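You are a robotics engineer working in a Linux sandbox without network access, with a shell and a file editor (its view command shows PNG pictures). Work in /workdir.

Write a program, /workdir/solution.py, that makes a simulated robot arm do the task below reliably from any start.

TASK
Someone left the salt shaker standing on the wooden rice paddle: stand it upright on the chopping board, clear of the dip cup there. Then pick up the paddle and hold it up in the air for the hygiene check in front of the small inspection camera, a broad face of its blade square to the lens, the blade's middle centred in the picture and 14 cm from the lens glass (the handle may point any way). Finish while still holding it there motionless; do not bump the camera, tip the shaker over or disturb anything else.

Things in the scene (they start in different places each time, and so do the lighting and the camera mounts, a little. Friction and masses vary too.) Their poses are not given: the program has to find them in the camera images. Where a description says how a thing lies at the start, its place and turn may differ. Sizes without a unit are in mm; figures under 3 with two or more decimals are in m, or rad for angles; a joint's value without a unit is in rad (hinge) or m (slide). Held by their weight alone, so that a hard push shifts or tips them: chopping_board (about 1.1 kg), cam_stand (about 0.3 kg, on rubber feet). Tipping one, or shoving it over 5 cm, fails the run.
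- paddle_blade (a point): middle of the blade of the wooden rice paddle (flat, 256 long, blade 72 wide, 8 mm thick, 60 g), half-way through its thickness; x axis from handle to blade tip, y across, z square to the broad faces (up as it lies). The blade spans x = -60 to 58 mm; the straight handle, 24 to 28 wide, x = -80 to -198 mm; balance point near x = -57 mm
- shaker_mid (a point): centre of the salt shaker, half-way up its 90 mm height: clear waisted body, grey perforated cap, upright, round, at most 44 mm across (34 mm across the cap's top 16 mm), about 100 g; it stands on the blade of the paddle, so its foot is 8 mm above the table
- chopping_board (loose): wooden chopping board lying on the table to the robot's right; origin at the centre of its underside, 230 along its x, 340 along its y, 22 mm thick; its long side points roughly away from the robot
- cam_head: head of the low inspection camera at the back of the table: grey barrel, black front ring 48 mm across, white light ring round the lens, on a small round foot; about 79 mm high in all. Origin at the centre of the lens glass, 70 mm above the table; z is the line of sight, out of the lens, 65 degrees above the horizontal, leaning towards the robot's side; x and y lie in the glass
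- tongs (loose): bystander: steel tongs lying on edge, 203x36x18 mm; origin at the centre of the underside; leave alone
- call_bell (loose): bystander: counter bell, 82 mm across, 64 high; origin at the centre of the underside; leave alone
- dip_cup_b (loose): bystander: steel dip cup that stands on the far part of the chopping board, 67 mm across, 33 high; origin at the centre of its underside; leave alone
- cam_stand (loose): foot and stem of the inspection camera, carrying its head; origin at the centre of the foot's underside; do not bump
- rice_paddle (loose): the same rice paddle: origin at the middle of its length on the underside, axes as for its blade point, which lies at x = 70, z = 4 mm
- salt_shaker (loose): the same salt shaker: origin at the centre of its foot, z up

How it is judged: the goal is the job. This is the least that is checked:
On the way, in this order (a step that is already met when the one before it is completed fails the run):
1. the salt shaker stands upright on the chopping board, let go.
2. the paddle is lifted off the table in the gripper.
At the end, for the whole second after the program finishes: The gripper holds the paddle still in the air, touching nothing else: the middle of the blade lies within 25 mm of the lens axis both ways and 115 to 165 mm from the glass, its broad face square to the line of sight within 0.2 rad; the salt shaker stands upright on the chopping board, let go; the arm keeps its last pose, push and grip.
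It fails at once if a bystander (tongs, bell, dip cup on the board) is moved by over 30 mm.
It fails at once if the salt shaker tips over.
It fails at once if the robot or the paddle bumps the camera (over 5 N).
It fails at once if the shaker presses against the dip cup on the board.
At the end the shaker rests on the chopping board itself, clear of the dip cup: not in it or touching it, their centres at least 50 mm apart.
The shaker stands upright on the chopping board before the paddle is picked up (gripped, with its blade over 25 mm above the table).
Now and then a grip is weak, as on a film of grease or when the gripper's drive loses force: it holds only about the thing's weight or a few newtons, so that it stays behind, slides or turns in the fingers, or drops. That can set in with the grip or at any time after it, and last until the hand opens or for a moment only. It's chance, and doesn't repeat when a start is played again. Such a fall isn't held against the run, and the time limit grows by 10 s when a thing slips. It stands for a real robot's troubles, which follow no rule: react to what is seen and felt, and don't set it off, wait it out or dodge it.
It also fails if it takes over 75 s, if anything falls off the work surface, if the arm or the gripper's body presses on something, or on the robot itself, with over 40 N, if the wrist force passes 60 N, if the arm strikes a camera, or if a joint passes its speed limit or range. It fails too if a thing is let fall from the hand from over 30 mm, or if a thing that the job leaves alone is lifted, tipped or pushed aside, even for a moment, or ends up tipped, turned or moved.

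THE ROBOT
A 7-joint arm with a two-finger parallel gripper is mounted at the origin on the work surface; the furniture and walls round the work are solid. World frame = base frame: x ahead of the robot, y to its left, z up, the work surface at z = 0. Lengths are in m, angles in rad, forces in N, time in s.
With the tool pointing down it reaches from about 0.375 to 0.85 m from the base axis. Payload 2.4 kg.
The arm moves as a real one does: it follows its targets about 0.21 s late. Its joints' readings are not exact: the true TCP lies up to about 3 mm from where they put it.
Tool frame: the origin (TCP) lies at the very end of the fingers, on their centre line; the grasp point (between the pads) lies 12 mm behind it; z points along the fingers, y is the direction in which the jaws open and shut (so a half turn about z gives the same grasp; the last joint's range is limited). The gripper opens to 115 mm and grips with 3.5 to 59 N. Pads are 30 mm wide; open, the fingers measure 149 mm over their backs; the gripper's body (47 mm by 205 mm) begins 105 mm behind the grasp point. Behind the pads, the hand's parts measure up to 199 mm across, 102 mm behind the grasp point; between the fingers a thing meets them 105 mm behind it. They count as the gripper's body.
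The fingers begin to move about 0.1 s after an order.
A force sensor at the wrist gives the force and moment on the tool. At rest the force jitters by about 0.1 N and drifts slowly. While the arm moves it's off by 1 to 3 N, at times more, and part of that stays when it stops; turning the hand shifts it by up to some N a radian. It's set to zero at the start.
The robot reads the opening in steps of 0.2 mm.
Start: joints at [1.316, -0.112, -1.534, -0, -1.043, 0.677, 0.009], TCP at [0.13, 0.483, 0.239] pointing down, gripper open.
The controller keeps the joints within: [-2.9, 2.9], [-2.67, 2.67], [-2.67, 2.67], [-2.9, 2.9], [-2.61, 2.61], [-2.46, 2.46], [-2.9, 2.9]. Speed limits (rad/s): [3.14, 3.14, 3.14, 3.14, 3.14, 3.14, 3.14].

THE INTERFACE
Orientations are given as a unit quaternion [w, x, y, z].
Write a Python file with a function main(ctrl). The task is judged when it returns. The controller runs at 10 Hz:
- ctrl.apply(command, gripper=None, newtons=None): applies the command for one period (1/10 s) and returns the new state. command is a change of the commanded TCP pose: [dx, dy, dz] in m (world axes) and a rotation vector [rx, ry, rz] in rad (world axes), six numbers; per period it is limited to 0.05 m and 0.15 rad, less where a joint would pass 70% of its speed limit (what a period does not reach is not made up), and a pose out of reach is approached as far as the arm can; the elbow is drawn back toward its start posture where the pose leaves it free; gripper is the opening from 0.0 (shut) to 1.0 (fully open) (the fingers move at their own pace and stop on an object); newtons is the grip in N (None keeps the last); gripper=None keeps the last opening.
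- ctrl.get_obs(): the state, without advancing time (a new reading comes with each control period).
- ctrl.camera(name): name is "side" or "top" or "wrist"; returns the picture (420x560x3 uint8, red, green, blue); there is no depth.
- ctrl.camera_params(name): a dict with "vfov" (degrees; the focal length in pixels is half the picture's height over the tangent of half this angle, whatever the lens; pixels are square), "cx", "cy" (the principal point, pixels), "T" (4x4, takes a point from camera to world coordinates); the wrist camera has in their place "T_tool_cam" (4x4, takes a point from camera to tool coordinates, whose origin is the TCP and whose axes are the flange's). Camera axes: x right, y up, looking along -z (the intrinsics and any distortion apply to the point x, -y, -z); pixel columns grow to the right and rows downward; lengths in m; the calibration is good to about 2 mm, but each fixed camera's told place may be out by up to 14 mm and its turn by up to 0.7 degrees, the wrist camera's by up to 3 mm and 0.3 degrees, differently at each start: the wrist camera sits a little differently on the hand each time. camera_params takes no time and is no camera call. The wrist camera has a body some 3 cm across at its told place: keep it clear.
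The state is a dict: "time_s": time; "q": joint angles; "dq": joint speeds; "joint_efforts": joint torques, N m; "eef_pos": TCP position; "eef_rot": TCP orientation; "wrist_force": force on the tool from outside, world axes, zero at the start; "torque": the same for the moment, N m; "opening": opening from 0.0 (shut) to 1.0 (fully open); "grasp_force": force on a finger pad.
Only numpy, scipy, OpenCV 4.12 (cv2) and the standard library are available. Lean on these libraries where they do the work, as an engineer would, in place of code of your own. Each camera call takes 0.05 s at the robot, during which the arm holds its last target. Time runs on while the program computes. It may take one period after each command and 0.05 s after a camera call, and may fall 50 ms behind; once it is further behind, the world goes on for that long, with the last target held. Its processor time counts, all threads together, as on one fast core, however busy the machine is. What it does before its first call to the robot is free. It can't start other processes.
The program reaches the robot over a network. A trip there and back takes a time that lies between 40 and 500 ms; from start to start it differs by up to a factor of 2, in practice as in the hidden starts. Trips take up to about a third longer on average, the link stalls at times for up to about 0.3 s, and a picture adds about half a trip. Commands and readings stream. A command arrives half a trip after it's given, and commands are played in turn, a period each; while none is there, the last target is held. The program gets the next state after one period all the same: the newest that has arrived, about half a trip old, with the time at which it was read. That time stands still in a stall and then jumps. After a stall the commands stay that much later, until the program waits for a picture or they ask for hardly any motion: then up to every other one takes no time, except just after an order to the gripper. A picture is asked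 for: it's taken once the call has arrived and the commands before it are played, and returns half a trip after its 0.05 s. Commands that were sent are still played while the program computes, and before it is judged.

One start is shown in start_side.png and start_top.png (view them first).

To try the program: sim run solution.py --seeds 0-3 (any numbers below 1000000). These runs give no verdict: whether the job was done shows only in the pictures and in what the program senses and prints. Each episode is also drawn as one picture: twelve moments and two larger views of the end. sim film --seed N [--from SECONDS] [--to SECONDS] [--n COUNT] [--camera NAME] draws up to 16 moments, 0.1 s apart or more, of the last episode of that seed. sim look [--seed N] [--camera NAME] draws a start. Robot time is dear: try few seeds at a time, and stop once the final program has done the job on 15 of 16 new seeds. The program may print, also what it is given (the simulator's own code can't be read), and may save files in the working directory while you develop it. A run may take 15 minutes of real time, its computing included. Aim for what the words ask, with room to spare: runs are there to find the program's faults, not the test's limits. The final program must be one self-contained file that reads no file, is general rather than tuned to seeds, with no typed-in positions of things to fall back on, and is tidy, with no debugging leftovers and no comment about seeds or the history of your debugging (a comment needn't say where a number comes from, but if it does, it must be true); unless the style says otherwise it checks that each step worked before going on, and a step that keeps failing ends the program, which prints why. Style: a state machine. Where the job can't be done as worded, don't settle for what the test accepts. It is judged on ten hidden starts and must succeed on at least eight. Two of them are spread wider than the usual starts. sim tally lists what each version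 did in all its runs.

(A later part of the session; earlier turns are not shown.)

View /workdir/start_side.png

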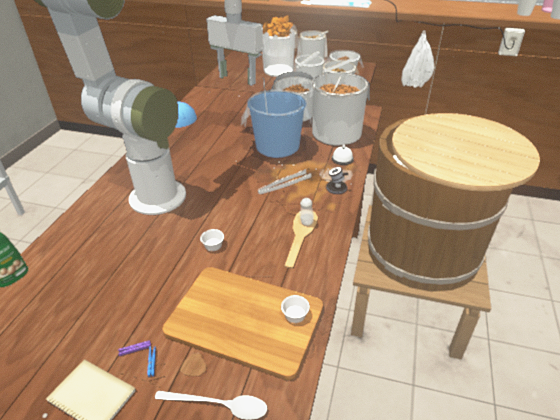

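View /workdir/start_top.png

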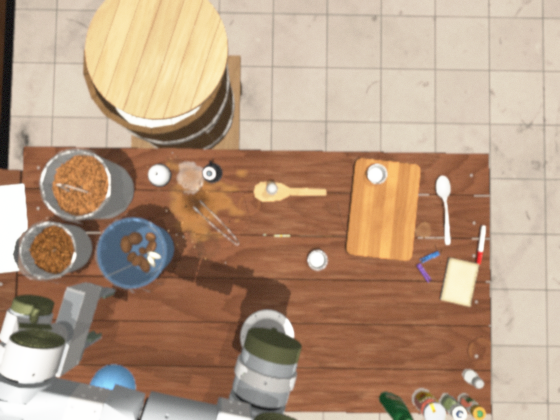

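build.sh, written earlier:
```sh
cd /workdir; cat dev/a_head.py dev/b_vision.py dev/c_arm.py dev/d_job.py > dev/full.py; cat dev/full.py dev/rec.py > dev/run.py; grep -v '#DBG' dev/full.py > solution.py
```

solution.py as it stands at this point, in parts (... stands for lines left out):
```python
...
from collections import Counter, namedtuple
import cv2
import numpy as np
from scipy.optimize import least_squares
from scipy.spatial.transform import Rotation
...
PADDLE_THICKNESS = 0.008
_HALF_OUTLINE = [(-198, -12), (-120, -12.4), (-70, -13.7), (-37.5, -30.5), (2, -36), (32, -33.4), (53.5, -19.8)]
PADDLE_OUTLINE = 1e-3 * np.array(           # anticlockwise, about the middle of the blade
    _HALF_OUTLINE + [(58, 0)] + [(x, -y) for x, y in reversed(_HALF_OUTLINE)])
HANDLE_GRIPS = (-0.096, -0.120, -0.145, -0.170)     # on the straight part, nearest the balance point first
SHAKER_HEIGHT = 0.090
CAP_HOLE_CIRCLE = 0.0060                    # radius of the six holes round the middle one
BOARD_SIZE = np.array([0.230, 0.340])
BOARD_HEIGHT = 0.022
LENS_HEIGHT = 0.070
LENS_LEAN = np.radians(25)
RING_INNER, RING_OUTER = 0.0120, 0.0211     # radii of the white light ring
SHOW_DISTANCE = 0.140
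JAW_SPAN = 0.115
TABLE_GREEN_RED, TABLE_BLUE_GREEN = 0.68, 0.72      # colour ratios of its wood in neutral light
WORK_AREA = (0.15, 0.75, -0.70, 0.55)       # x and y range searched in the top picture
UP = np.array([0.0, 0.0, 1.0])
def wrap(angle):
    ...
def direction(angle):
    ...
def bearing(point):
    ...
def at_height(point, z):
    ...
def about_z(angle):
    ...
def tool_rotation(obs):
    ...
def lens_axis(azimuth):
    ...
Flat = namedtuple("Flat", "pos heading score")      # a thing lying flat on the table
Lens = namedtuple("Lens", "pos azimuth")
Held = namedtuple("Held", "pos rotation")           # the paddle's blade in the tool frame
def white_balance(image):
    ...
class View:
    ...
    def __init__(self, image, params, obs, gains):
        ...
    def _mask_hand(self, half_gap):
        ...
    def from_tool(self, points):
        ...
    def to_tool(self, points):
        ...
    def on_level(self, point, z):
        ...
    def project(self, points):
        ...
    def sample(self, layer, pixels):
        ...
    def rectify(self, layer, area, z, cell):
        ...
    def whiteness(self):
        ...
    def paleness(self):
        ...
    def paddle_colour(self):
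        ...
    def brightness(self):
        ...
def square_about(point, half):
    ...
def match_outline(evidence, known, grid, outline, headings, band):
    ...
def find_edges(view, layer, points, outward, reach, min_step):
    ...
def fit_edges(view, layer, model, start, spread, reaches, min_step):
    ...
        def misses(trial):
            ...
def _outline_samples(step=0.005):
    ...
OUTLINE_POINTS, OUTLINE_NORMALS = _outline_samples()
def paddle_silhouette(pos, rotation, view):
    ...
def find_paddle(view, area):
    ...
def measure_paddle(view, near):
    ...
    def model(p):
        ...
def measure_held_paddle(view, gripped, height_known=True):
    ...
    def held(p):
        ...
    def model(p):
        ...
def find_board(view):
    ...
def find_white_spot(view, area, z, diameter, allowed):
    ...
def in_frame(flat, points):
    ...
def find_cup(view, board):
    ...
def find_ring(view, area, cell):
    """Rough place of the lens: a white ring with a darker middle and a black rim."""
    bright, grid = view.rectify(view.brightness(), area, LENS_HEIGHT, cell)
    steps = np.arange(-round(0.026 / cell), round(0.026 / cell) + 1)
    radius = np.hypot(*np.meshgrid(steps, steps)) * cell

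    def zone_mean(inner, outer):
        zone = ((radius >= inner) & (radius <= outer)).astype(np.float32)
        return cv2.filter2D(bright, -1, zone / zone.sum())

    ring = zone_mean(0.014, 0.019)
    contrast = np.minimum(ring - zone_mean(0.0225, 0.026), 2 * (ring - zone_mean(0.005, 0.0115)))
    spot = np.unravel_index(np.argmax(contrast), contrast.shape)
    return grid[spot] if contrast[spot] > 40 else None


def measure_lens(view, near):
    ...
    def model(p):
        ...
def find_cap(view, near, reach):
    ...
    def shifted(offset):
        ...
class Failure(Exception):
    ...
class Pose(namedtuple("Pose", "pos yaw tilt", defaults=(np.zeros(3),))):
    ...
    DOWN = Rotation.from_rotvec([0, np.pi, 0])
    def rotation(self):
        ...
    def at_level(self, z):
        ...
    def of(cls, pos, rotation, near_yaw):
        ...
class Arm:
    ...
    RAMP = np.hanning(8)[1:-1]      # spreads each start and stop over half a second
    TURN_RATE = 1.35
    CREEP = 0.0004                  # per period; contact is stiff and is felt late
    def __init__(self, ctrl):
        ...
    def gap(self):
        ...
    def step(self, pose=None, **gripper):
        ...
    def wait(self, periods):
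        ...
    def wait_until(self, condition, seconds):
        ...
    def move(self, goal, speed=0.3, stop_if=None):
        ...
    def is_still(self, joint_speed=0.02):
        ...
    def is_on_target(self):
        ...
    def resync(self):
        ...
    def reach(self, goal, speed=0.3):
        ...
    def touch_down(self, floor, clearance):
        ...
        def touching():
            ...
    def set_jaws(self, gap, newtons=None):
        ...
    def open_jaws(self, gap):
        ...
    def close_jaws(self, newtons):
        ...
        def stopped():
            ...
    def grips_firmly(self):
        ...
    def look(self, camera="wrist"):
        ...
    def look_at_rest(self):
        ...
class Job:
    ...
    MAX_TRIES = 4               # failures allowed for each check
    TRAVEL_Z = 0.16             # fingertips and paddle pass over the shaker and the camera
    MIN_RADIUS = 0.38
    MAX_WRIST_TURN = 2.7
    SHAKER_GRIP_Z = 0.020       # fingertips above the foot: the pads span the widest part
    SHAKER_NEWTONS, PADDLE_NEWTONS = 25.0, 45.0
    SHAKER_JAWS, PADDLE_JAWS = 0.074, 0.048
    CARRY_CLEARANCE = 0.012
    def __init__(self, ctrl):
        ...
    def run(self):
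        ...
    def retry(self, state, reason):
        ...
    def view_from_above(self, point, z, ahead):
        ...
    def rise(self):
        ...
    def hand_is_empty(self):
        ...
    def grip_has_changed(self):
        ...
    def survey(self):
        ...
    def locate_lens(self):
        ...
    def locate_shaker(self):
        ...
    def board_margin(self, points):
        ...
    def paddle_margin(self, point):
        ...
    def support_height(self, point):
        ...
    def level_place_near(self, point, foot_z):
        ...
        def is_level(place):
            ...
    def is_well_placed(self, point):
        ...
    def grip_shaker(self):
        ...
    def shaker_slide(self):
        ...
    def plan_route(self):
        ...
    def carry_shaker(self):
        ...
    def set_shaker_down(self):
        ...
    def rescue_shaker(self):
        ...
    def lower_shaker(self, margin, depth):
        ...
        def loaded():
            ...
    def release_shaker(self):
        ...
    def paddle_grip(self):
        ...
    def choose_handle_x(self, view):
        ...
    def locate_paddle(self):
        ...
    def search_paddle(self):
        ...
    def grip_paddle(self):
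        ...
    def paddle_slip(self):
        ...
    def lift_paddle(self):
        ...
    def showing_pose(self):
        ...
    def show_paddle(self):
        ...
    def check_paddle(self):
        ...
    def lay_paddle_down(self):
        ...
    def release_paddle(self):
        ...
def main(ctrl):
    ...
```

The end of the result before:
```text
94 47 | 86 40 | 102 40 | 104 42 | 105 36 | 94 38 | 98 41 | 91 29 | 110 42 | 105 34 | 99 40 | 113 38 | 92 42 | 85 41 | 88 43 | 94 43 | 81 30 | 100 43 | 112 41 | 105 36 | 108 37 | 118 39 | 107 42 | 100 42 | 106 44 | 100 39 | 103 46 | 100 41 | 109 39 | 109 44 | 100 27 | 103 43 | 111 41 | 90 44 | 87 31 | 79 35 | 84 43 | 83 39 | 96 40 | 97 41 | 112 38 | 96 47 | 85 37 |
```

```bash
cd /workdir; sed -i 's/contrast\[spot\] > 40/contrast[spot] > 55/' dev/b_vision.py; sh dev/build.sh; cat solution.py | sed -n 1,400p; awk 'length>120' solution.py
```

```bash
cd /workdir; sed -n '400,$p' solution.py
```

```text
"""Move the salt shaker to the chopping board, then show the rice paddle to the inspection camera.

The top camera gives a rough map of the table; the wrist camera measures each thing before it
is handled and checks it afterwards.  The job itself is the state machine in class Job.
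Lengths are in m, angles in rad, forces in N.
"""
from collections import Counter, namedtuple

import cv2
import numpy as np
from scipy.optimize import least_squares
from scipy.spatial.transform import Rotation

cv2.setNumThreads(1)

# ---------------------------------------------------------------- shapes and sizes
PADDLE_THICKNESS = 0.008
_HALF_OUTLINE = [(-198, -12), (-120, -12.4), (-70, -13.7), (-37.5, -30.5), (2, -36), (32, -33.4), (53.5, -19.8)]
PADDLE_OUTLINE = 1e-3 * np.array(           # anticlockwise, about the middle of the blade
    _HALF_OUTLINE + [(58, 0)] + [(x, -y) for x, y in reversed(_HALF_OUTLINE)])
HANDLE_GRIPS = (-0.096, -0.120, -0.145, -0.170)     # on the straight part, nearest the balance point first
SHAKER_HEIGHT = 0.090
CAP_HOLE_CIRCLE = 0.0060                    # radius of the six holes round the middle one
BOARD_SIZE = np.array([0.230, 0.340])
BOARD_HEIGHT = 0.022
LENS_HEIGHT = 0.070
LENS_LEAN = np.radians(25)
RING_INNER, RING_OUTER = 0.0120, 0.0211     # radii of the white light ring
SHOW_DISTANCE = 0.140
JAW_SPAN = 0.115
TABLE_GREEN_RED, TABLE_BLUE_GREEN = 0.68, 0.72      # colour ratios of its wood in neutral light
WORK_AREA = (0.15, 0.75, -0.70, 0.55)       # x and y range searched in the top picture

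UP = np.array([0.0, 0.0, 1.0])


def wrap(angle):
    return (angle + np.pi) % (2 * np.pi) - np.pi


def direction(angle):
    return np.array([np.cos(angle), np.sin(angle), 0.0])


def bearing(point):
    return np.arctan2(point[1], point[0])


def at_height(point, z):
    return np.array([point[0], point[1], z])


def about_z(angle):
    return Rotation.from_rotvec(angle * UP)


def tool_rotation(obs):
    return Rotation.from_quat(obs["eef_rot"], scalar_first=True)


def lens_axis(azimuth):
    return np.sin(LENS_LEAN) * direction(azimuth) + np.cos(LENS_LEAN) * UP


# ---------------------------------------------------------------- vision
Flat = namedtuple("Flat", "pos heading score")      # a thing lying flat on the table
Lens = namedtuple("Lens", "pos azimuth")
Held = namedtuple("Held", "pos rotation")           # the paddle's blade in the tool frame


def white_balance(image):
    """Colour gains that undo the light's tint, from a picture that shows much of the table."""
    red, green, blue = (image[::4, ::4].reshape(-1, 3) + 1.0).T
    wood = (green < 0.78 * red) & (red > 60)
    return np.float32([np.median((green / red)[wood]) / TABLE_GREEN_RED, 1,
                       TABLE_BLUE_GREEN / np.median((blue / green)[wood])])


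class View:
    """A picture with the pose of its camera and a mask of the pixels the hand leaves free."""

    def __init__(self, image, params, obs, gains):
        self.image = (image.astype(np.float32) + 1) * gains
        self.focal = image.shape[0] / 2 / np.tan(np.radians(params["vfov"]) / 2)
        self.centre = np.array([params["cx"], params["cy"]])
        self.free = np.ones(image.shape[:2], np.float32)
        self.tcp, self.tool = np.array(obs["eef_pos"]), tool_rotation(obs)
        if "T" in params:
            pose = np.array(params["T"])
            self.axes, self.origin = pose[:3, :3], pose[:3, 3]
        else:
            mount = np.array(params["T_tool_cam"])
            self.axes = self.tool.as_matrix() @ mount[:3, :3]
            self.origin = self.from_tool(mount[:3, 3])
            self._mask_hand(obs["opening"] * JAW_SPAN / 2)

    def _mask_hand(self, half_gap):
        boxes = [((-0.017, 0.017), (side * (half_gap - 0.005), side * (half_gap + 0.020)), (0.002, -0.120))
                 for side in (-1, 1)]
        boxes.append(((-0.024, 0.024), (-0.105, 0.105), (-0.120, -0.125)))
        for box in boxes:
            corners = np.stack(np.meshgrid(*box), -1).reshape(-1, 3)
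            hull = cv2.convexHull(self.project(self.from_tool(corners)).astype(np.int32))
            cv2.fillConvexPoly(self.free, hull, 0)

    def from_tool(self, points):
        return self.tcp + self.tool.apply(points)

    def to_tool(self, points):
        return self.tool.inv().apply(points - self.tcp)

    def on_level(self, point, z):
        """Where the line of sight through a point meets the height z."""
        ray = point - self.origin
        return self.origin + ray * (z - self.origin[2]) / ray[2]

    def project(self, points):
        local = (points - self.origin) @ self.axes
        return self.centre + self.focal * local[..., :2] * [1, -1] / -local[..., 2:]

    def sample(self, layer, pixels):
        pixels = pixels.astype(np.float32)
        return cv2.remap(layer, pixels[..., 0], pixels[..., 1], cv2.INTER_LINEAR)

    def rectify(self, layer, area, z, cell):
        """The layer resampled on a level grid (rows along y, columns along x), and that grid."""
        x, y = np.meshgrid(np.arange(area[0], area[1], cell), np.arange(area[2], area[3], cell))
        grid = np.stack([x, y, np.full_like(x, z)], -1)
        return self.sample(layer, self.project(grid)), grid

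    def whiteness(self):
        """1 on white or grey, 0 on wood.  Colour ratios ignore shadow, but highlights wash out."""
        green, blue = self.image[..., 1], self.image[..., 2]
        limit = 0.775 + 0.08 * np.clip((green - 200) / 50, 0, 1)
        return np.clip((blue / green - limit) / 0.07, 0, 1)

    def paleness(self):
        """1 on the paddle's pale wood and on white, 0 on the table."""
        return np.clip((self.image[..., 1] / self.image[..., 0] - 0.725) / 0.075, 0, 1)

    def paddle_colour(self):
        return self.paleness() * (1 - self.whiteness())

    def brightness(self):
        return self.image.min(axis=2)


def square_about(point, half):
    return point[0] - half, point[0] + half, point[1] - half, point[1] + half


def match_outline(evidence, known, grid, outline, headings, band):
    """Best pose of an outline on a map that is +1 on the thing and -1 off it, where it is known."""
    cell = grid[0, 1, 0] - grid[0, 0, 0]
    middle = (outline.min(axis=0) + outline.max(axis=0)) / 2
    half = int((np.linalg.norm(outline - middle, axis=1).max() + band) / cell) + 1
    evidence, known = np.pad(evidence * known, half), np.pad(known, half)
    grow = cv2.getStructuringElement(cv2.MORPH_ELLIPSE, (2 * round(band / cell) + 1,) * 2)
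    best = Flat(None, 0.0, -np.inf)
    for heading in headings:
        turn = about_z(heading).as_matrix()[:2, :2]
        inside = np.zeros((2 * half + 1,) * 2, np.float32)
        corners = (outline - middle) @ turn.T / cell + half
        cv2.fillPoly(inside, [np.round(16 * corners).astype(np.int32)], 1, shift=4)
        around = cv2.dilate(inside, grow) - inside
        template = (inside / inside.sum() - around / around.sum()) / 2
        seen = cv2.matchTemplate(known, np.abs(template), cv2.TM_CCORR)
        scores = cv2.matchTemplate(evidence, template, cv2.TM_CCORR) / np.maximum(seen, 0.65)
        _, score, _, (col, row) = cv2.minMaxLoc(scores)
        if score > best.score:
            best = Flat(grid[row, col] - np.append(turn @ middle, 0), heading, score)
    return best


def find_edges(view, layer, points, outward, reach, min_step):
    """Where the layer falls off along the outward normals, within reach pixels of the points.

    Returns the edge pixels, the normals in the picture and a mask of the edges found."""
    pixels = view.project(points)
    normals = view.project(points + 1e-3 * outward) - pixels
    normals /= np.linalg.norm(normals, axis=1, keepdims=True)
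    offsets = np.arange(-reach - 1.5, reach + 1.6, 0.5)
    lines = pixels[:, None] + offsets[:, None] * normals[:, None]
    profile = view.sample(layer, lines)
    visible = view.sample(view.free, lines) > 0.99
    fall = (profile[:, :-4] - profile[:, 4:]) * (visible[:, :-4] & visible[:, 4:])
    peak = np.argmax(fall[:, 1:-1], axis=1) + 1
    before, top, after = (fall[np.arange(len(peak)), peak + k] for k in (-1, 0, 1))
    shift = np.clip((after - before) / np.maximum(2 * (2 * top - before - after), 1e-6), -1, 1)
    edges = pixels + (offsets[peak + 2] + 0.5 * shift)[:, None] * normals
    return edges, normals, top > min_step


def fit_edges(view, layer, model, start, spread, reaches, min_step):
    """Fit the parameters of model(params) -> (points, outward normals) to the edges of a layer.

    spread weakly ties each parameter to its start.  Returns the parameters and the share of the
    visible model points that have an edge on them."""
    params = start = np.array(start, float)
    for reach in reaches:
        edges, normals, found = find_edges(view, layer, *model(params), reach, min_step)

        def misses(trial):
            return ((view.project(model(trial)[0]) - edges) * normals).sum(axis=1)[found]

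        params = least_squares(lambda trial: np.append(misses(trial), (trial - start) / spread), params,
                               loss="soft_l1" if reach > 6 else "cauchy", x_scale=spread, max_nfev=12).x
    visible = view.sample(view.free, view.project(model(params)[0])[None]).sum()
    return params, np.sum(np.abs(misses(params)) < 2) / max(visible, 30)


def _outline_samples(step=0.005):
    points, outward = [], []
    for a, b in zip(PADDLE_OUTLINE, np.roll(PADDLE_OUTLINE, -1, axis=0)):
        length = np.linalg.norm(b - a)
        count = round(length / step)
        points += [a + (b - a) * (k + 0.5) / count for k in range(count)]
        outward += [np.array([b[1] - a[1], a[0] - b[0]]) / length] * count
    return np.pad(points, ((0, 0), (0, 1))), np.pad(outward, ((0, 0), (0, 1)))


OUTLINE_POINTS, OUTLINE_NORMALS = _outline_samples()


def paddle_silhouette(pos, rotation, view):
    """Outline points and normals: the lower edge where the paddle's side faces the camera."""
    points, outward = pos + rotation.apply(OUTLINE_POINTS), rotation.apply(OUTLINE_NORMALS)
    facing = ((view.origin - points) * outward).sum(axis=1, keepdims=True)
    return points - np.clip(facing / 0.01, -1, 1) * rotation.apply(UP) * PADDLE_THICKNESS / 2, outward


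def find_paddle(view, area):
    """Rough pose of the lying paddle; white things count neither for nor against."""
    evidence, grid = view.rectify(cv2.blur(2 * view.paddle_colour() - 1, (2, 2)), area, PADDLE_THICKNESS, 0.004)
    known = view.sample(view.free * (1 - view.paleness() * view.whiteness()), view.project(grid))
    paddle = match_outline(evidence, known, grid, PADDLE_OUTLINE, np.radians(np.arange(0, 360, 6)), 0.012)
    return paddle if paddle.score > 0.5 else None


def measure_paddle(view, near):
    """Exact pose of the lying paddle in a wrist picture."""
    rough = find_paddle(view, square_about(near, 0.22))
    if rough is None:
        return None

    def model(p):
        return paddle_silhouette(at_height(p, PADDLE_THICKNESS / 2), about_z(p[2]), view)

    p, share = fit_edges(view, view.paddle_colour(), model, [*rough.pos[:2], rough.heading],
                         np.array([0.02, 0.02, 0.2]), (14, 6, 3), 0.3)
    return Flat(at_height(p, PADDLE_THICKNESS / 2), p[2], share) if share > 0.5 else None


def measure_held_paddle(view, gripped, height_known=True):
    """Pose of the paddle in the hand, where it may have slid or turned since it was gripped."""
    def held(p):
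        turn = Rotation.from_rotvec([0, p[3], p[4]])
        return Held(turn.apply(gripped.pos) + p[:3], turn * gripped.rotation)

    def model(p):
        pos, rotation = held(p)
        return paddle_silhouette(view.from_tool(pos), view.tool * rotation, view)

    layer = view.paddle_colour()
    spread = np.array([0.01, 0.005, 1e-5 if height_known else 0.01, 0.2, 0.05])
    best, best_share = None, 0.5
    for droop in (0.0, 0.15, 0.3):
        start = [0, 0, 0, -droop * np.sign(gripped.pos[0]), 0]
        p, share = fit_edges(view, layer, model, start, spread, (16, 6, 3), 0.3)
        if share > best_share:
            best, best_share = held(p), share
        if share > 0.75:
            break
    return best


def find_board(view):
    """Pose of the board, with its heading along its long side and away from the robot."""
    red, green, blue = cv2.split(cv2.blur(view.image, (2, 2)))
    orange, grid = view.rectify((green - blue) / red, WORK_AREA, BOARD_HEIGHT, 0.006)
    evidence = np.clip((orange - np.median(orange) - 0.045) / 0.025, -1, 1)
    outline = np.array([(1, 1), (-1, 1), (-1, -1), (1, -1)]) * BOARD_SIZE[::-1] / 2
    board = match_outline(evidence, np.ones_like(evidence), grid, outline, np.radians(np.arange(-60, 61, 3)), 0.018)
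    return board if board.score > 0.55 else None


def find_white_spot(view, area, z, diameter, allowed):
    """Middle of the whitest disc among the places where allowed(grid) holds."""
    cell = 0.003
    white, grid = view.rectify(view.whiteness() * view.paleness() * view.free, area, z, cell)
    disc = cv2.getStructuringElement(cv2.MORPH_ELLIPSE, (round(diameter / cell) | 1,) * 2)
    cover = cv2.filter2D(white, -1, disc.astype(np.float32) / disc.sum()) * allowed(grid)
    spot = np.unravel_index(np.argmax(cover), cover.shape)
    return grid[spot] if cover[spot] > 0.4 else None


def in_frame(flat, points):
    """Level coordinates of points along and across a flat thing's heading."""
    return (points - flat.pos) @ about_z(flat.heading).as_matrix()[:, :2]


def find_cup(view, board):
    return find_white_spot(view, square_about(board.pos, 0.22), BOARD_HEIGHT + 0.025, 0.064,
                           lambda grid: (np.abs(in_frame(board, grid)) < BOARD_SIZE[::-1] / 2).all(axis=-1))


def find_ring(view, area, cell):
    """Rough place of the lens: a white ring with a darker middle and a black rim."""
    bright, grid = view.rectify(view.brightness(), area, LENS_HEIGHT, cell)
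    steps = np.arange(-round(0.026 / cell), round(0.026 / cell) + 1)
    radius = np.hypot(*np.meshgrid(steps, steps)) * cell

    def zone_mean(inner, outer):
        zone = ((radius >= inner) & (radius <= outer)).astype(np.float32)
        return cv2.filter2D(bright, -1, zone / zone.sum())

    ring = zone_mean(0.014, 0.019)
    contrast = np.minimum(ring - zone_mean(0.0225, 0.026), 2 * (ring - zone_mean(0.005, 0.0115)))
    spot = np.unravel_index(np.argmax(contrast), contrast.shape)
    return grid[spot] if contrast[spot] > 55 else None


def measure_lens(view, near):
    """Centre of the lens glass and azimuth of its line of sight, from the light ring's ellipses."""
    rough = find_ring(view, square_about(near, 0.09), 0.0015)
    if rough is None:
        return None
    angles = np.linspace(0, 2 * np.pi, 48, endpoint=False)[:, None]

    def model(p):
        x, y, azimuth, outer, inner = p
        level = direction(azimuth + np.pi / 2)
        radial = np.cos(angles - azimuth) * level + np.sin(angles - azimuth) * np.cross(lens_axis(azimuth), level)
        return [x, y, LENS_HEIGHT] + np.vstack([radial * outer, radial * inner]), np.vstack([radial, -radial])

    fits = [fit_edges(view, view.brightness(), model, [*rough[:2], azimuth, RING_OUTER, RING_INNER],
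                      np.array([0.01, 0.01, 1.5, 0.001, 0.001]), (4, 3, 2), 30)
            for azimuth in (np.pi - 0.5, np.pi + 0.5)]
    p, share = max(fits, key=lambda fit: fit[1])
    return Lens(at_height(p, LENS_HEIGHT), p[2]) if share > 0.8 else None


def find_cap(view, near, reach):
    """Middle of the shaker's top on the level of near, by the cap's seven holes."""
    cell = 0.0005
    bright = view.image[..., 1]
    closed = cv2.morphologyEx(bright, cv2.MORPH_CLOSE, np.ones((7, 7), np.uint8))
    white = cv2.erode(cv2.blur(view.whiteness(), (3, 3)), np.ones((5, 5), np.uint8))
    holes, grid = view.rectify((1 - bright / closed) * white, square_about(near, reach + 0.01), near[2], cell)
    holes = np.sqrt(np.maximum(cv2.GaussianBlur(holes, (0, 0), 1.0), 0))

    def shifted(offset):
        return cv2.warpAffine(holes, np.c_[np.eye(2), -offset[:2] / cell], holes.shape[::-1])

    best, best_score = None, 0.15
    for scale in (0.85, 1.0):
        rings = [shifted(scale * CAP_HOLE_CIRCLE * direction(a)) for a in np.radians(np.arange(0, 360, 10))]
        spokes = [sum(rings[k::6]) / 6 for k in range(6)]
        for k in range(6):
            score = np.minimum(spokes[k], holes) - spokes[k - 3]
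            spot = np.unravel_index(np.argmax(score), score.shape)
            if score[spot] > best_score:
                best, best_score = grid[spot], score[spot]
    return best


# ---------------------------------------------------------------- arm
class Failure(Exception):
    """The job cannot go on."""


class Pose(namedtuple("Pose", "pos yaw tilt", defaults=(np.zeros(3),))):
    """Tool pose: pointing down with the wrist camera on the side given by yaw, then tilted.

    The last joint stands at about bearing(pos) - yaw, so yaw is never wrapped along a move."""

    DOWN = Rotation.from_rotvec([0, np.pi, 0])

    def rotation(self):
        return Rotation.from_rotvec(self.tilt) * about_z(self.yaw) * self.DOWN

    def at_level(self, z):
        return self._replace(pos=at_height(self.pos, z))

    @classmethod
    def of(cls, pos, rotation, near_yaw):
        tilt = Rotation.align_vectors(rotation.apply(-UP), UP)[0]
        yaw = bearing((tilt.inv() * rotation).apply([-1, 0, 0]))
        return cls(np.array(pos), near_yaw + wrap(yaw - near_yaw), tilt.as_rotvec())


class Arm:
    """Smooth moves of the commanded pose.  Readings lag, so it waits on what they show."""

    RAMP = np.hanning(8)[1:-1]      # spreads each start and stop over half a second
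    TURN_RATE = 1.35
    CREEP = 0.0004                  # per period; contact is stiff and is felt late

    def __init__(self, ctrl):
        self.ctrl = ctrl
```

```text
        self.ctrl = ctrl
        self.obs = ctrl.get_obs()
        self.target = Pose.of(self.obs["eef_pos"], tool_rotation(self.obs), bearing(self.obs["eef_pos"]))
        self.newtons = 0.0
        self.gains = {}

    @property
    def gap(self):
        return self.obs["opening"] * JAW_SPAN

    def step(self, pose=None, **gripper):
        pose = pose or self.target
        turn = (pose.rotation() * self.target.rotation().inv()).as_rotvec()
        self.obs = self.ctrl.apply(np.append(pose.pos - self.target.pos, turn), **gripper)
        self.target = pose

    def wait(self, periods):
        for _ in range(periods):
            self.step()

    def wait_until(self, condition, seconds):
        deadline = self.obs["time_s"] + seconds
        while not condition():
            if self.obs["time_s"] > deadline:
                return False
            self.step()
        return True

    def move(self, goal, speed=0.3, stop_if=None):
        """Straight move with smooth ends; returns False if stop_if() cut it short."""
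        start = self.target
        angle = abs(goal.yaw - start.yaw) + np.linalg.norm(goal.tilt - start.tilt)
        seconds = max(np.linalg.norm(goal.pos - start.pos) / speed, angle / self.TURN_RATE)
        rates = np.convolve(np.ones(int(10 * seconds) + 1), self.RAMP)
        for share in np.cumsum(rates) / rates.sum():
            self.step(Pose(*(a + share * (b - a) for a, b in zip(start, goal))))
            if stop_if and stop_if():
                return False
        return True

    def is_still(self, joint_speed=0.02):
        return np.abs(self.obs["dq"]).max() < joint_speed

    def is_on_target(self):
        angle = (tool_rotation(self.obs) * self.target.rotation().inv()).magnitude()
        return self.is_still() and angle < 0.015 and np.linalg.norm(self.obs["eef_pos"] - self.target.pos) < 0.002

    def resync(self):
        """Take the pose in which the arm has come to rest as the commanded one."""
        self.wait_until(lambda: self.is_still(0.005), 2.0)
        self.target = Pose.of(self.obs["eef_pos"], tool_rotation(self.obs), self.target.yaw)

    def reach(self, goal, speed=0.3):
        """Move, and wait until the readings show the arm at rest there."""
        for _ in range(2):
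            self.move(goal, speed)
            if self.wait_until(self.is_on_target, 2.0):
                return
            self.resync()
        raise Failure(f"the arm does not reach {np.round(goal.pos, 3)}")

    def touch_down(self, floor, clearance):
        """Creep down until contact is felt, then rest clearance above it; False if none by floor."""
        unloaded = self.obs["wrist_force"][2]

        def touching():
            return self.obs["wrist_force"][2] - unloaded > 2.5

        while not touching() and self.target.pos[2] > floor:
            self.step(self.target.at_level(self.target.pos[2] - self.CREEP))
        if not self.wait_until(touching, 1.0):
            return False
        self.step(self.target.at_level(self.obs["eef_pos"][2] + clearance))
        self.wait(3)
        return True

    def set_jaws(self, gap, newtons=None):
        self.newtons = newtons or self.newtons
        self.step(gripper=gap / JAW_SPAN, newtons=newtons)

    def open_jaws(self, gap):
        self.set_jaws(gap)
        if not self.wait_until(lambda: self.gap > gap - 0.004, 3.0):
            raise Failure("the gripper does not open")

    def close_jaws(self, newtons):
        """Close until the fingers have stopped."""
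        gaps = [self.gap]
        self.set_jaws(0.0, newtons)

        def stopped():
            gaps.append(self.gap)
            return self.obs["grasp_force"] > 0.3 and len(gaps) > 3 and gaps[-3] - gaps[-1] < 0.0003

        self.wait_until(stopped, 2.5)

    def grips_firmly(self):
        return self.obs["grasp_force"] > 0.5 * self.newtons

    def look(self, camera="wrist"):
        image = self.ctrl.camera(camera)
        self.obs = self.ctrl.get_obs()
        if camera not in self.gains:
            self.gains[camera] = white_balance(image)
        return View(image, self.ctrl.camera_params(camera), self.obs, self.gains[camera])

    def look_at_rest(self):
        """A wrist picture taken with the arm still, so that the readings give its pose."""
        self.wait(5)
        for _ in range(4):
            view = self.look()
            if self.is_still(0.03):
                break
            self.wait(2)
        return view


# ---------------------------------------------------------------- the job
class Job:
    """State machine: each state is a method that returns the next state, or None when done."""

    MAX_TRIES = 4               # failures allowed for each check
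    TRAVEL_Z = 0.16             # fingertips and paddle pass over the shaker and the camera
    MIN_RADIUS = 0.38
    MAX_WRIST_TURN = 2.7
    SHAKER_GRIP_Z = 0.020       # fingertips above the foot: the pads span the widest part
    SHAKER_NEWTONS, PADDLE_NEWTONS = 25.0, 45.0
    SHAKER_JAWS, PADDLE_JAWS = 0.074, 0.048
    CARRY_CLEARANCE = 0.012

    def __init__(self, ctrl):
        self.arm = Arm(ctrl)
        self.failures = Counter()
        self.board = self.cup = self.paddle = self.lens = None
        self.lens_guess = None      # from the top picture
        self.map_corrected = False  # whether the top camera's offset has been taken out
        self.grip_gap = None        # jaw opening when the grip was last seen to be sound

        self.shaker = None          # centre of its foot
        self.route = None           # places over which it is still to be carried
        self.grip_height = None     # of the fingertips above its foot, when gripped
        self.cap_in_hand = None     # its top in the tool frame, when gripped

        self.handle_x = HANDLE_GRIPS[0]
        self.paddle_fell = False
        self.grip_pose = None       # tool pose in which the paddle was gripped
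        self.gripped = None         # the paddle in the hand, as it was gripped
        self.held = None            # and as it was last seen

    def run(self):
        state = self.survey
        try:
            while state:
                print(f"{self.arm.obs['time_s']:5.1f} s  {state.__name__}")
                state = state()
            print("Done: the shaker is on the board and the paddle is held before the camera.")
        except Failure as failure:
            print(f"Stopped in {state.__name__}: {failure}.")

    def retry(self, state, reason):
        self.failures[reason] += 1
        if self.failures[reason] >= self.MAX_TRIES:
            raise Failure(f"{reason}, {self.MAX_TRIES} times")
        print(f"         {reason}")
        return state

    def view_from_above(self, point, z, ahead):
        """Look down on a point that lies a little ahead of the fingers, where they hide nothing."""
        yaw = bearing(point)
        radius = max(np.hypot(*point[:2]) - ahead, self.MIN_RADIUS)
        self.arm.move(Pose(at_height(radius * direction(yaw), z), yaw))
        return self.arm.look_at_rest()

    def rise(self):
        if self.arm.target.pos[2] < self.TRAVEL_Z - 0.02:
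            self.arm.move(self.arm.target.at_level(self.TRAVEL_Z))

    def hand_is_empty(self):
        return self.arm.gap < 0.004

    def grip_has_changed(self):
        return not self.arm.grips_firmly() or abs(self.arm.gap - self.grip_gap) > 0.0007

    # ------------------------------------------------------------ finding things
    def survey(self):
        view = self.arm.look("top")
        self.paddle, self.board = find_paddle(view, WORK_AREA), find_board(view)
        self.lens_guess = find_ring(view, WORK_AREA, 0.002)
        self.cup = find_cup(view, self.board) if self.board else None
        for name, thing in (("paddle", self.paddle), ("board", self.board),
                            ("inspection camera", self.lens_guess), ("dip cup", self.cup)):
            if thing is None:
                return self.retry(self.survey, f"no {name} in the top picture")
        self.shaker = at_height(self.paddle.pos, PADDLE_THICKNESS)
        return self.locate_lens

    def locate_lens(self):
        ahead = 0.06 - 0.02 * sum(self.failures.values())       # a new angle after each failure
        view = self.view_from_above(self.lens_guess, 0.22, ahead)
        self.lens = measure_lens(view, self.lens_guess)
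        self.arm.resync()
        if self.lens is None:
            return self.retry(self.locate_lens, "the light ring is not seen clearly")
        return self.locate_shaker

    def locate_shaker(self):
        self.rise()
        view = self.view_from_above(self.shaker, self.TRAVEL_Z, 0.03)
        paddle = measure_paddle(view, self.paddle.pos) if self.board_margin(self.shaker) < 0 else None
        if not self.map_corrected:
            if paddle is None:
                self.shaker = self.shaker - 0.03 * direction(self.paddle.heading)
                return self.retry(self.locate_shaker, "the paddle is not seen under the shaker")
            offset = at_height(paddle.pos - self.paddle.pos, 0)
            self.board = self.board._replace(pos=self.board.pos + offset)
            self.cup = self.cup + offset
            self.shaker = at_height(paddle.pos, PADDLE_THICKNESS)
            self.map_corrected = True
        self.paddle = paddle or self.paddle
        cap = find_cap(view, self.shaker + SHAKER_HEIGHT * UP, 0.06)
        if cap is None:
            return self.retry(self.locate_shaker, "no upright shaker is seen")
        foot_z = self.support_height(cap)
        self.shaker = at_height(view.on_level(cap, foot_z + SHAKER_HEIGHT), foot_z)
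        if self.is_well_placed(self.shaker):
            return self.locate_paddle
        if self.route == []:
            return self.retry(self.grip_shaker, "the shaker is not where it was set down")
        return self.grip_shaker

    def board_margin(self, points):
        """How far inside the board's edges the points lie."""
        return (BOARD_SIZE[::-1] / 2 - np.abs(in_frame(self.board, points))).min(axis=-1)

    def paddle_margin(self, point):
        """How far inside the paddle's outline a point lies."""
        local = tuple(map(float, in_frame(self.paddle, point)))
        return cv2.pointPolygonTest(PADDLE_OUTLINE.astype(np.float32), local, True)

    def support_height(self, point):
        """Height of what the shaker's foot would stand on at this place."""
        if self.board_margin(point) > -0.010:
            return BOARD_HEIGHT
        return PADDLE_THICKNESS if self.paddle_margin(point) > -0.010 else 0.0

    def level_place_near(self, point, foot_z):
        """The nearest place, no higher than the foot, where the shaker would not straddle an edge."""
        def is_level(place):
            on_board, on_paddle = self.board_margin(place), self.paddle_margin(place)
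            return on_board > 0.030 or (on_board < -0.058 and not -0.028 < on_paddle < 0.012)

        for radius in np.arange(0, 0.1, 0.005):
            for angle in np.radians(np.arange(0, 360, 20)):
                place = point + radius * direction(angle)
                if is_level(place) and self.support_height(place) < foot_z + 0.004:
                    return at_height(place, self.support_height(place))
        return at_height(point, self.support_height(point))

    def is_well_placed(self, point):
        return self.board_margin(point) > 0.040 and np.linalg.norm((point - self.cup)[:2]) > 0.080

    # ------------------------------------------------------------ the shaker
    def grip_shaker(self):
        arm = self.arm
        self.grip_height = max(self.SHAKER_GRIP_Z, BOARD_HEIGHT + 0.005 - self.shaker[2])
        yaw, to_lens = arm.target.yaw, (self.lens.pos - self.shaker)[:2]
        if np.linalg.norm(to_lens) < 0.125:     # turn the hand's narrow side to the inspection camera
            yaw += wrap(2 * (bearing(to_lens) - yaw)) / 2
        grip = Pose(self.shaker + self.grip_height * UP, yaw)
        arm.set_jaws(self.SHAKER_JAWS)
        arm.move(grip.at_level(self.shaker[2] + SHAKER_HEIGHT + 0.025))
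        arm.reach(grip, 0.15)
        arm.close_jaws(self.SHAKER_NEWTONS)
        view = arm.look()
        cap = find_cap(view, self.shaker + SHAKER_HEIGHT * UP, 0.012)
        self.grip_gap = arm.gap
        if cap is None or not 0.037 < arm.gap < 0.046 or not arm.grips_firmly():
            return self.retry(self.release_shaker, "the shaker is not gripped firmly")
        self.cap_in_hand = view.to_tool(cap)
        self.route = self.plan_route()
        return self.carry_shaker

    def shaker_slide(self):
        """How far the shaker has slid down in the fingers; None if its cap is not seen there."""
        view = self.arm.look()
        expected = view.from_tool(self.cap_in_hand)
        cap = find_cap(view, expected, 0.035)
        if cap is None:
            return None
        ray, offset = cap - view.origin, expected - view.origin
        slide = offset[2] - ray[2] * np.linalg.norm(offset[:2]) / np.linalg.norm(ray[:2])
        return slide

    def plan_route(self):
        """Straight up, to a gate beside the board's left edge, then across to a spot that is well
        inside the board and far from the cup."""
        along, across = (v.ravel() for v in np.meshgrid(np.arange(-0.17, 0.17, 0.01), np.arange(-0.12, 0.12, 0.01)))
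        spots, gates = (self.board.pos + about_z(self.board.heading).apply(np.c_[along, left, 0 * along])
                        for left in (across, np.full_like(across, BOARD_SIZE[0] / 2 + 0.060)))
        room = np.min([self.board_margin(spots) - 0.075,
                       np.linalg.norm((spots - self.cup)[:, :2], axis=1) - 0.130,
                       np.linalg.norm(gates[:, :2], axis=1) - self.MIN_RADIUS - 0.04], axis=0)
        best = np.argmax(np.minimum(room, 0) - 0.01 * np.hypot(along, across))
        if self.board_margin(self.shaker) > 0:
            return [self.shaker, spots[best]]
        return [self.shaker, gates[best], spots[best]]

    def carry_shaker(self):
        """One leg of the route, carried low.  Stops if the grip changes and looks at what it holds."""
        arm = self.arm
        height = BOARD_HEIGHT + self.CARRY_CLEARANCE + self.grip_height
        arrived = arm.move(Pose(at_height(self.route[0], height), arm.target.yaw), 0.12, self.grip_has_changed)
        arm.wait(2)
        slide = self.shaker_slide()
        if slide is None or abs(slide) > 0.004 or not arm.grips_firmly():
            return self.retry(self.rescue_shaker, "the shaker slips")
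        self.grip_gap = arm.gap
        if not arrived:
            return self.retry(self.carry_shaker, "the grip on the shaker falters")
        self.route.pop(0)
        return self.carry_shaker if self.route else self.set_shaker_down

    def set_shaker_down(self):
        arm = self.arm
        self.shaker = at_height(arm.target.pos, BOARD_HEIGHT)
        self.lower_shaker(0.003, 0.010)
        return self.release_shaker

    def rescue_shaker(self):
        """After a slip, stand it on the nearest level support so that it can be gripped anew."""
        arm = self.arm
        arm.wait(4)
        here = arm.target.pos
        slide = self.shaker_slide()
        if self.hand_is_empty():
            self.shaker = at_height(here, self.support_height(here))
            return self.release_shaker
        room = here[2] - self.grip_height
        slide = room if slide is None else max(slide, 0)
        foot_z = max(room - slide, BOARD_HEIGHT if self.board_margin(here) > 0 else 0)
        if np.linalg.norm((here - self.shaker)[:2]) > 0.003:
            self.shaker = self.level_place_near(here, foot_z)
            arm.move(Pose(at_height(self.shaker, here[2]), arm.target.yaw), 0.06)
        self.lower_shaker(slide + 0.005, 0.014)
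        return self.release_shaker

    def lower_shaker(self, margin, depth):
        """Lower the hand to margin above the height of gripping, then feel for contact over depth."""
        arm = self.arm
        unloaded = arm.obs["wrist_force"][2]

        def loaded():
            return arm.obs["wrist_force"][2] - unloaded > 4

        start = min(self.shaker[2] + self.grip_height + margin, arm.target.pos[2])
        arm.move(arm.target.at_level(start), 0.04, loaded)
        arm.wait_until(lambda: loaded() or arm.is_on_target(), 1.5)
        if loaded():
            arm.step(arm.target.at_level(arm.obs["eef_pos"][2]))
        else:
            arm.touch_down(start - depth, 0.0)

    def release_shaker(self):
        self.arm.open_jaws(self.SHAKER_JAWS)
        self.rise()
        self.arm.set_jaws(JAW_SPAN)
        return self.locate_shaker

    # ------------------------------------------------------------ the paddle
    def paddle_grip(self):
        """Jaws across the handle, with the blade on the wrist camera's side if the last joint allows."""
        pos = self.paddle.pos + self.handle_x * direction(self.paddle.heading)
        turn = wrap(self.paddle.heading - bearing(pos))
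        if abs(turn) > self.MAX_WRIST_TURN:
            turn = wrap(turn + np.pi)
        return Pose(at_height(pos, 0.0), bearing(pos) + turn)

    def choose_handle_x(self, view):
        """The grip nearest the balance point that leaves both fingers room on the table."""
        side = np.linspace(0.018, 0.044, 14)
        along, across = (v.ravel() for v in np.meshgrid(np.linspace(-0.02, 0.02, 21), np.r_[-side, side]))
        steel = view.whiteness() * view.free
        clutter = {}
        for x in HANDLE_GRIPS:
            points = self.paddle.pos + about_z(self.paddle.heading).apply(np.c_[x + along, across, 0 * along])
            by_camera = np.linalg.norm((points - self.lens.pos)[:, :2], axis=1).min() < 0.042
            if not by_camera and self.board_margin(points).max() < 0:
                clutter[x] = max(view.sample(steel, view.project(points)[None]).mean(), 0.03)
        if not clutter:
            raise Failure("there is no room for the fingers beside the paddle's handle")
        return min(clutter, key=clutter.get)

    def locate_paddle(self):
        self.arm.move(self.paddle_grip().at_level(self.TRAVEL_Z))
        view = self.arm.look_at_rest()
        paddle = measure_paddle(view, self.paddle.pos)
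        if paddle is None:
            return self.retry(self.search_paddle, "the paddle is not where it was")
        self.paddle = paddle
        self.handle_x = self.choose_handle_x(view)
        return self.grip_paddle

    def search_paddle(self):
        self.paddle_fell = True
        self.rise()
        self.arm.set_jaws(JAW_SPAN)
        between = (self.paddle.pos + self.arm.target.pos) / 2
        paddle = find_paddle(self.view_from_above(between, 0.30, 0.05), WORK_AREA)
        if paddle is None:
            return self.retry(self.search_paddle, "the paddle is not found on the table")
        self.paddle = paddle
        return self.locate_paddle

    def grip_paddle(self):
        arm = self.arm
        grip = self.paddle_grip()
        arm.set_jaws(self.PADDLE_JAWS)
        if abs(grip.yaw - arm.target.yaw) > 0.2 or np.linalg.norm((grip.pos - arm.target.pos)[:2]) > 0.02:
            arm.move(grip.at_level(self.TRAVEL_Z))
        arm.move(grip.at_level(0.025))
        arm.reach(grip.at_level(0.005), 0.05)
        if not arm.touch_down(-0.006, 0.0012):
            self.rise()
            arm.set_jaws(JAW_SPAN)
            return self.retry(self.locate_paddle, "the table is not felt")
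        arm.close_jaws(self.PADDLE_NEWTONS)
        self.grip_pose, self.grip_gap = arm.target, arm.gap
        if not 0.020 < arm.gap < 0.034 or not arm.grips_firmly():
            return self.retry(self.release_paddle, "the handle is not gripped firmly")
        to_tool = grip.rotation().inv()
        self.gripped = Held(to_tool.apply(self.paddle.pos - at_height(grip.pos, 0.001)),
                            to_tool * about_z(self.paddle.heading))
        if self.paddle_fell:        # it may be propped up on something
            seen = measure_held_paddle(arm.look(), self.gripped, height_known=False)
            if seen and np.linalg.norm(seen.pos - self.gripped.pos) > 0.007:
                self.gripped = seen
        self.held = self.gripped
        return self.lift_paddle

    def paddle_slip(self):
        """Measure the paddle in the hand anew; returns how far its blade has moved (inf if lost)."""
        view = self.arm.look()
        held = measure_held_paddle(view, self.gripped) if self.arm.grips_firmly() else None
        if held is None or self.hand_is_empty():
            return np.inf
        before, self.held, self.grip_gap = self.held, held, self.arm.gap
        return np.linalg.norm(held.pos - before.pos)

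    def lift_paddle(self):
        self.arm.move(self.grip_pose.at_level(0.045), 0.1, self.hand_is_empty)
        self.arm.wait(3)
        if self.paddle_slip() > 0.012:
            return self.retry(self.lay_paddle_down, "the paddle slips when lifted")
        return self.show_paddle

    def showing_pose(self):
        """Tool pose that puts the blade before the lens, with the handle level and on the right."""
        axis = lens_axis(self.lens.azimuth)
        along = direction(self.lens.azimuth - np.pi / 2)
        blade = Rotation.from_matrix(np.c_[along, np.cross(axis, along), axis])
        tool = blade * self.held.rotation.inv()
        return Pose.of(self.lens.pos + SHOW_DISTANCE * axis - tool.apply(self.held.pos), tool, 0.0)

    def show_paddle(self):
        arm = self.arm
        clear = arm.target.pos[2] > self.TRAVEL_Z - 0.02 or arm.move(
            arm.target.at_level(self.TRAVEL_Z), 0.25, self.grip_has_changed)
        if clear and arm.move(self.showing_pose(), 0.25, self.grip_has_changed):
            return self.check_paddle
        if self.paddle_slip() > 0.030:
            return self.retry(self.lay_paddle_down, "the paddle slips in the air")
        return self.retry(self.show_paddle, "the grip on the paddle falters")

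    def check_paddle(self):
        """Finish once the blade is seen in place and keeps still in the fingers."""
        arm = self.arm
        arrived = arm.wait_until(arm.is_on_target, 2.0)
        slip = self.paddle_slip()
        if slip > 0.030:
            return self.retry(self.lay_paddle_down, "the paddle slips in the air")
        blade = arm.obs["eef_pos"] + tool_rotation(arm.obs).apply(self.held.pos)
        face = (tool_rotation(arm.obs) * self.held.rotation).apply(UP)
        axis = lens_axis(self.lens.azimuth)
        off, skew = np.linalg.norm(blade - self.lens.pos - SHOW_DISTANCE * axis), np.linalg.norm(face - axis)
        print(f"         blade {1000 * off:.0f} mm from its place, {skew:.2f} rad from square")
        if not arrived:
            arm.resync()
        if off > 0.005 or skew > 0.05:
            return self.retry(self.show_paddle, "the blade is out of place")
        arm.wait(4)
        if self.paddle_slip() > 0.0012:
            return self.retry(self.lay_paddle_down, "the paddle creeps in the fingers")
        return None

    def lay_paddle_down(self):
        """Take it back to where it lay.  If it hangs, its tip trails on the table and swings it flat."""
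        arm = self.arm
        low = arm.target.pos[2] < 0.06
        if not low and not self.hand_is_empty():
            above = self.grip_pose.pos + 0.10 * direction(self.paddle.heading)
            for pose in arm.target.at_level(0.26), Pose(at_height(above, 0.19), self.grip_pose.yaw):
                if not arm.move(pose, 0.25, self.hand_is_empty):
                    break
        if self.hand_is_empty():
            return self.release_paddle if low else self.search_paddle
        arm.set_jaws(0.0, 6.0)
        unloaded = arm.obs["wrist_force"]
        arm.move(self.grip_pose.at_level(self.grip_pose.pos[2] + 0.006), 0.12,
                 lambda: np.linalg.norm(arm.obs["wrist_force"] - unloaded) > 15)
        return self.release_paddle

    def release_paddle(self):
        self.arm.wait(2)
        self.arm.open_jaws(self.PADDLE_JAWS)
        self.rise()
        self.arm.set_jaws(JAW_SPAN)
        return self.locate_paddle


def main(ctrl):
    Job(ctrl).run()
```

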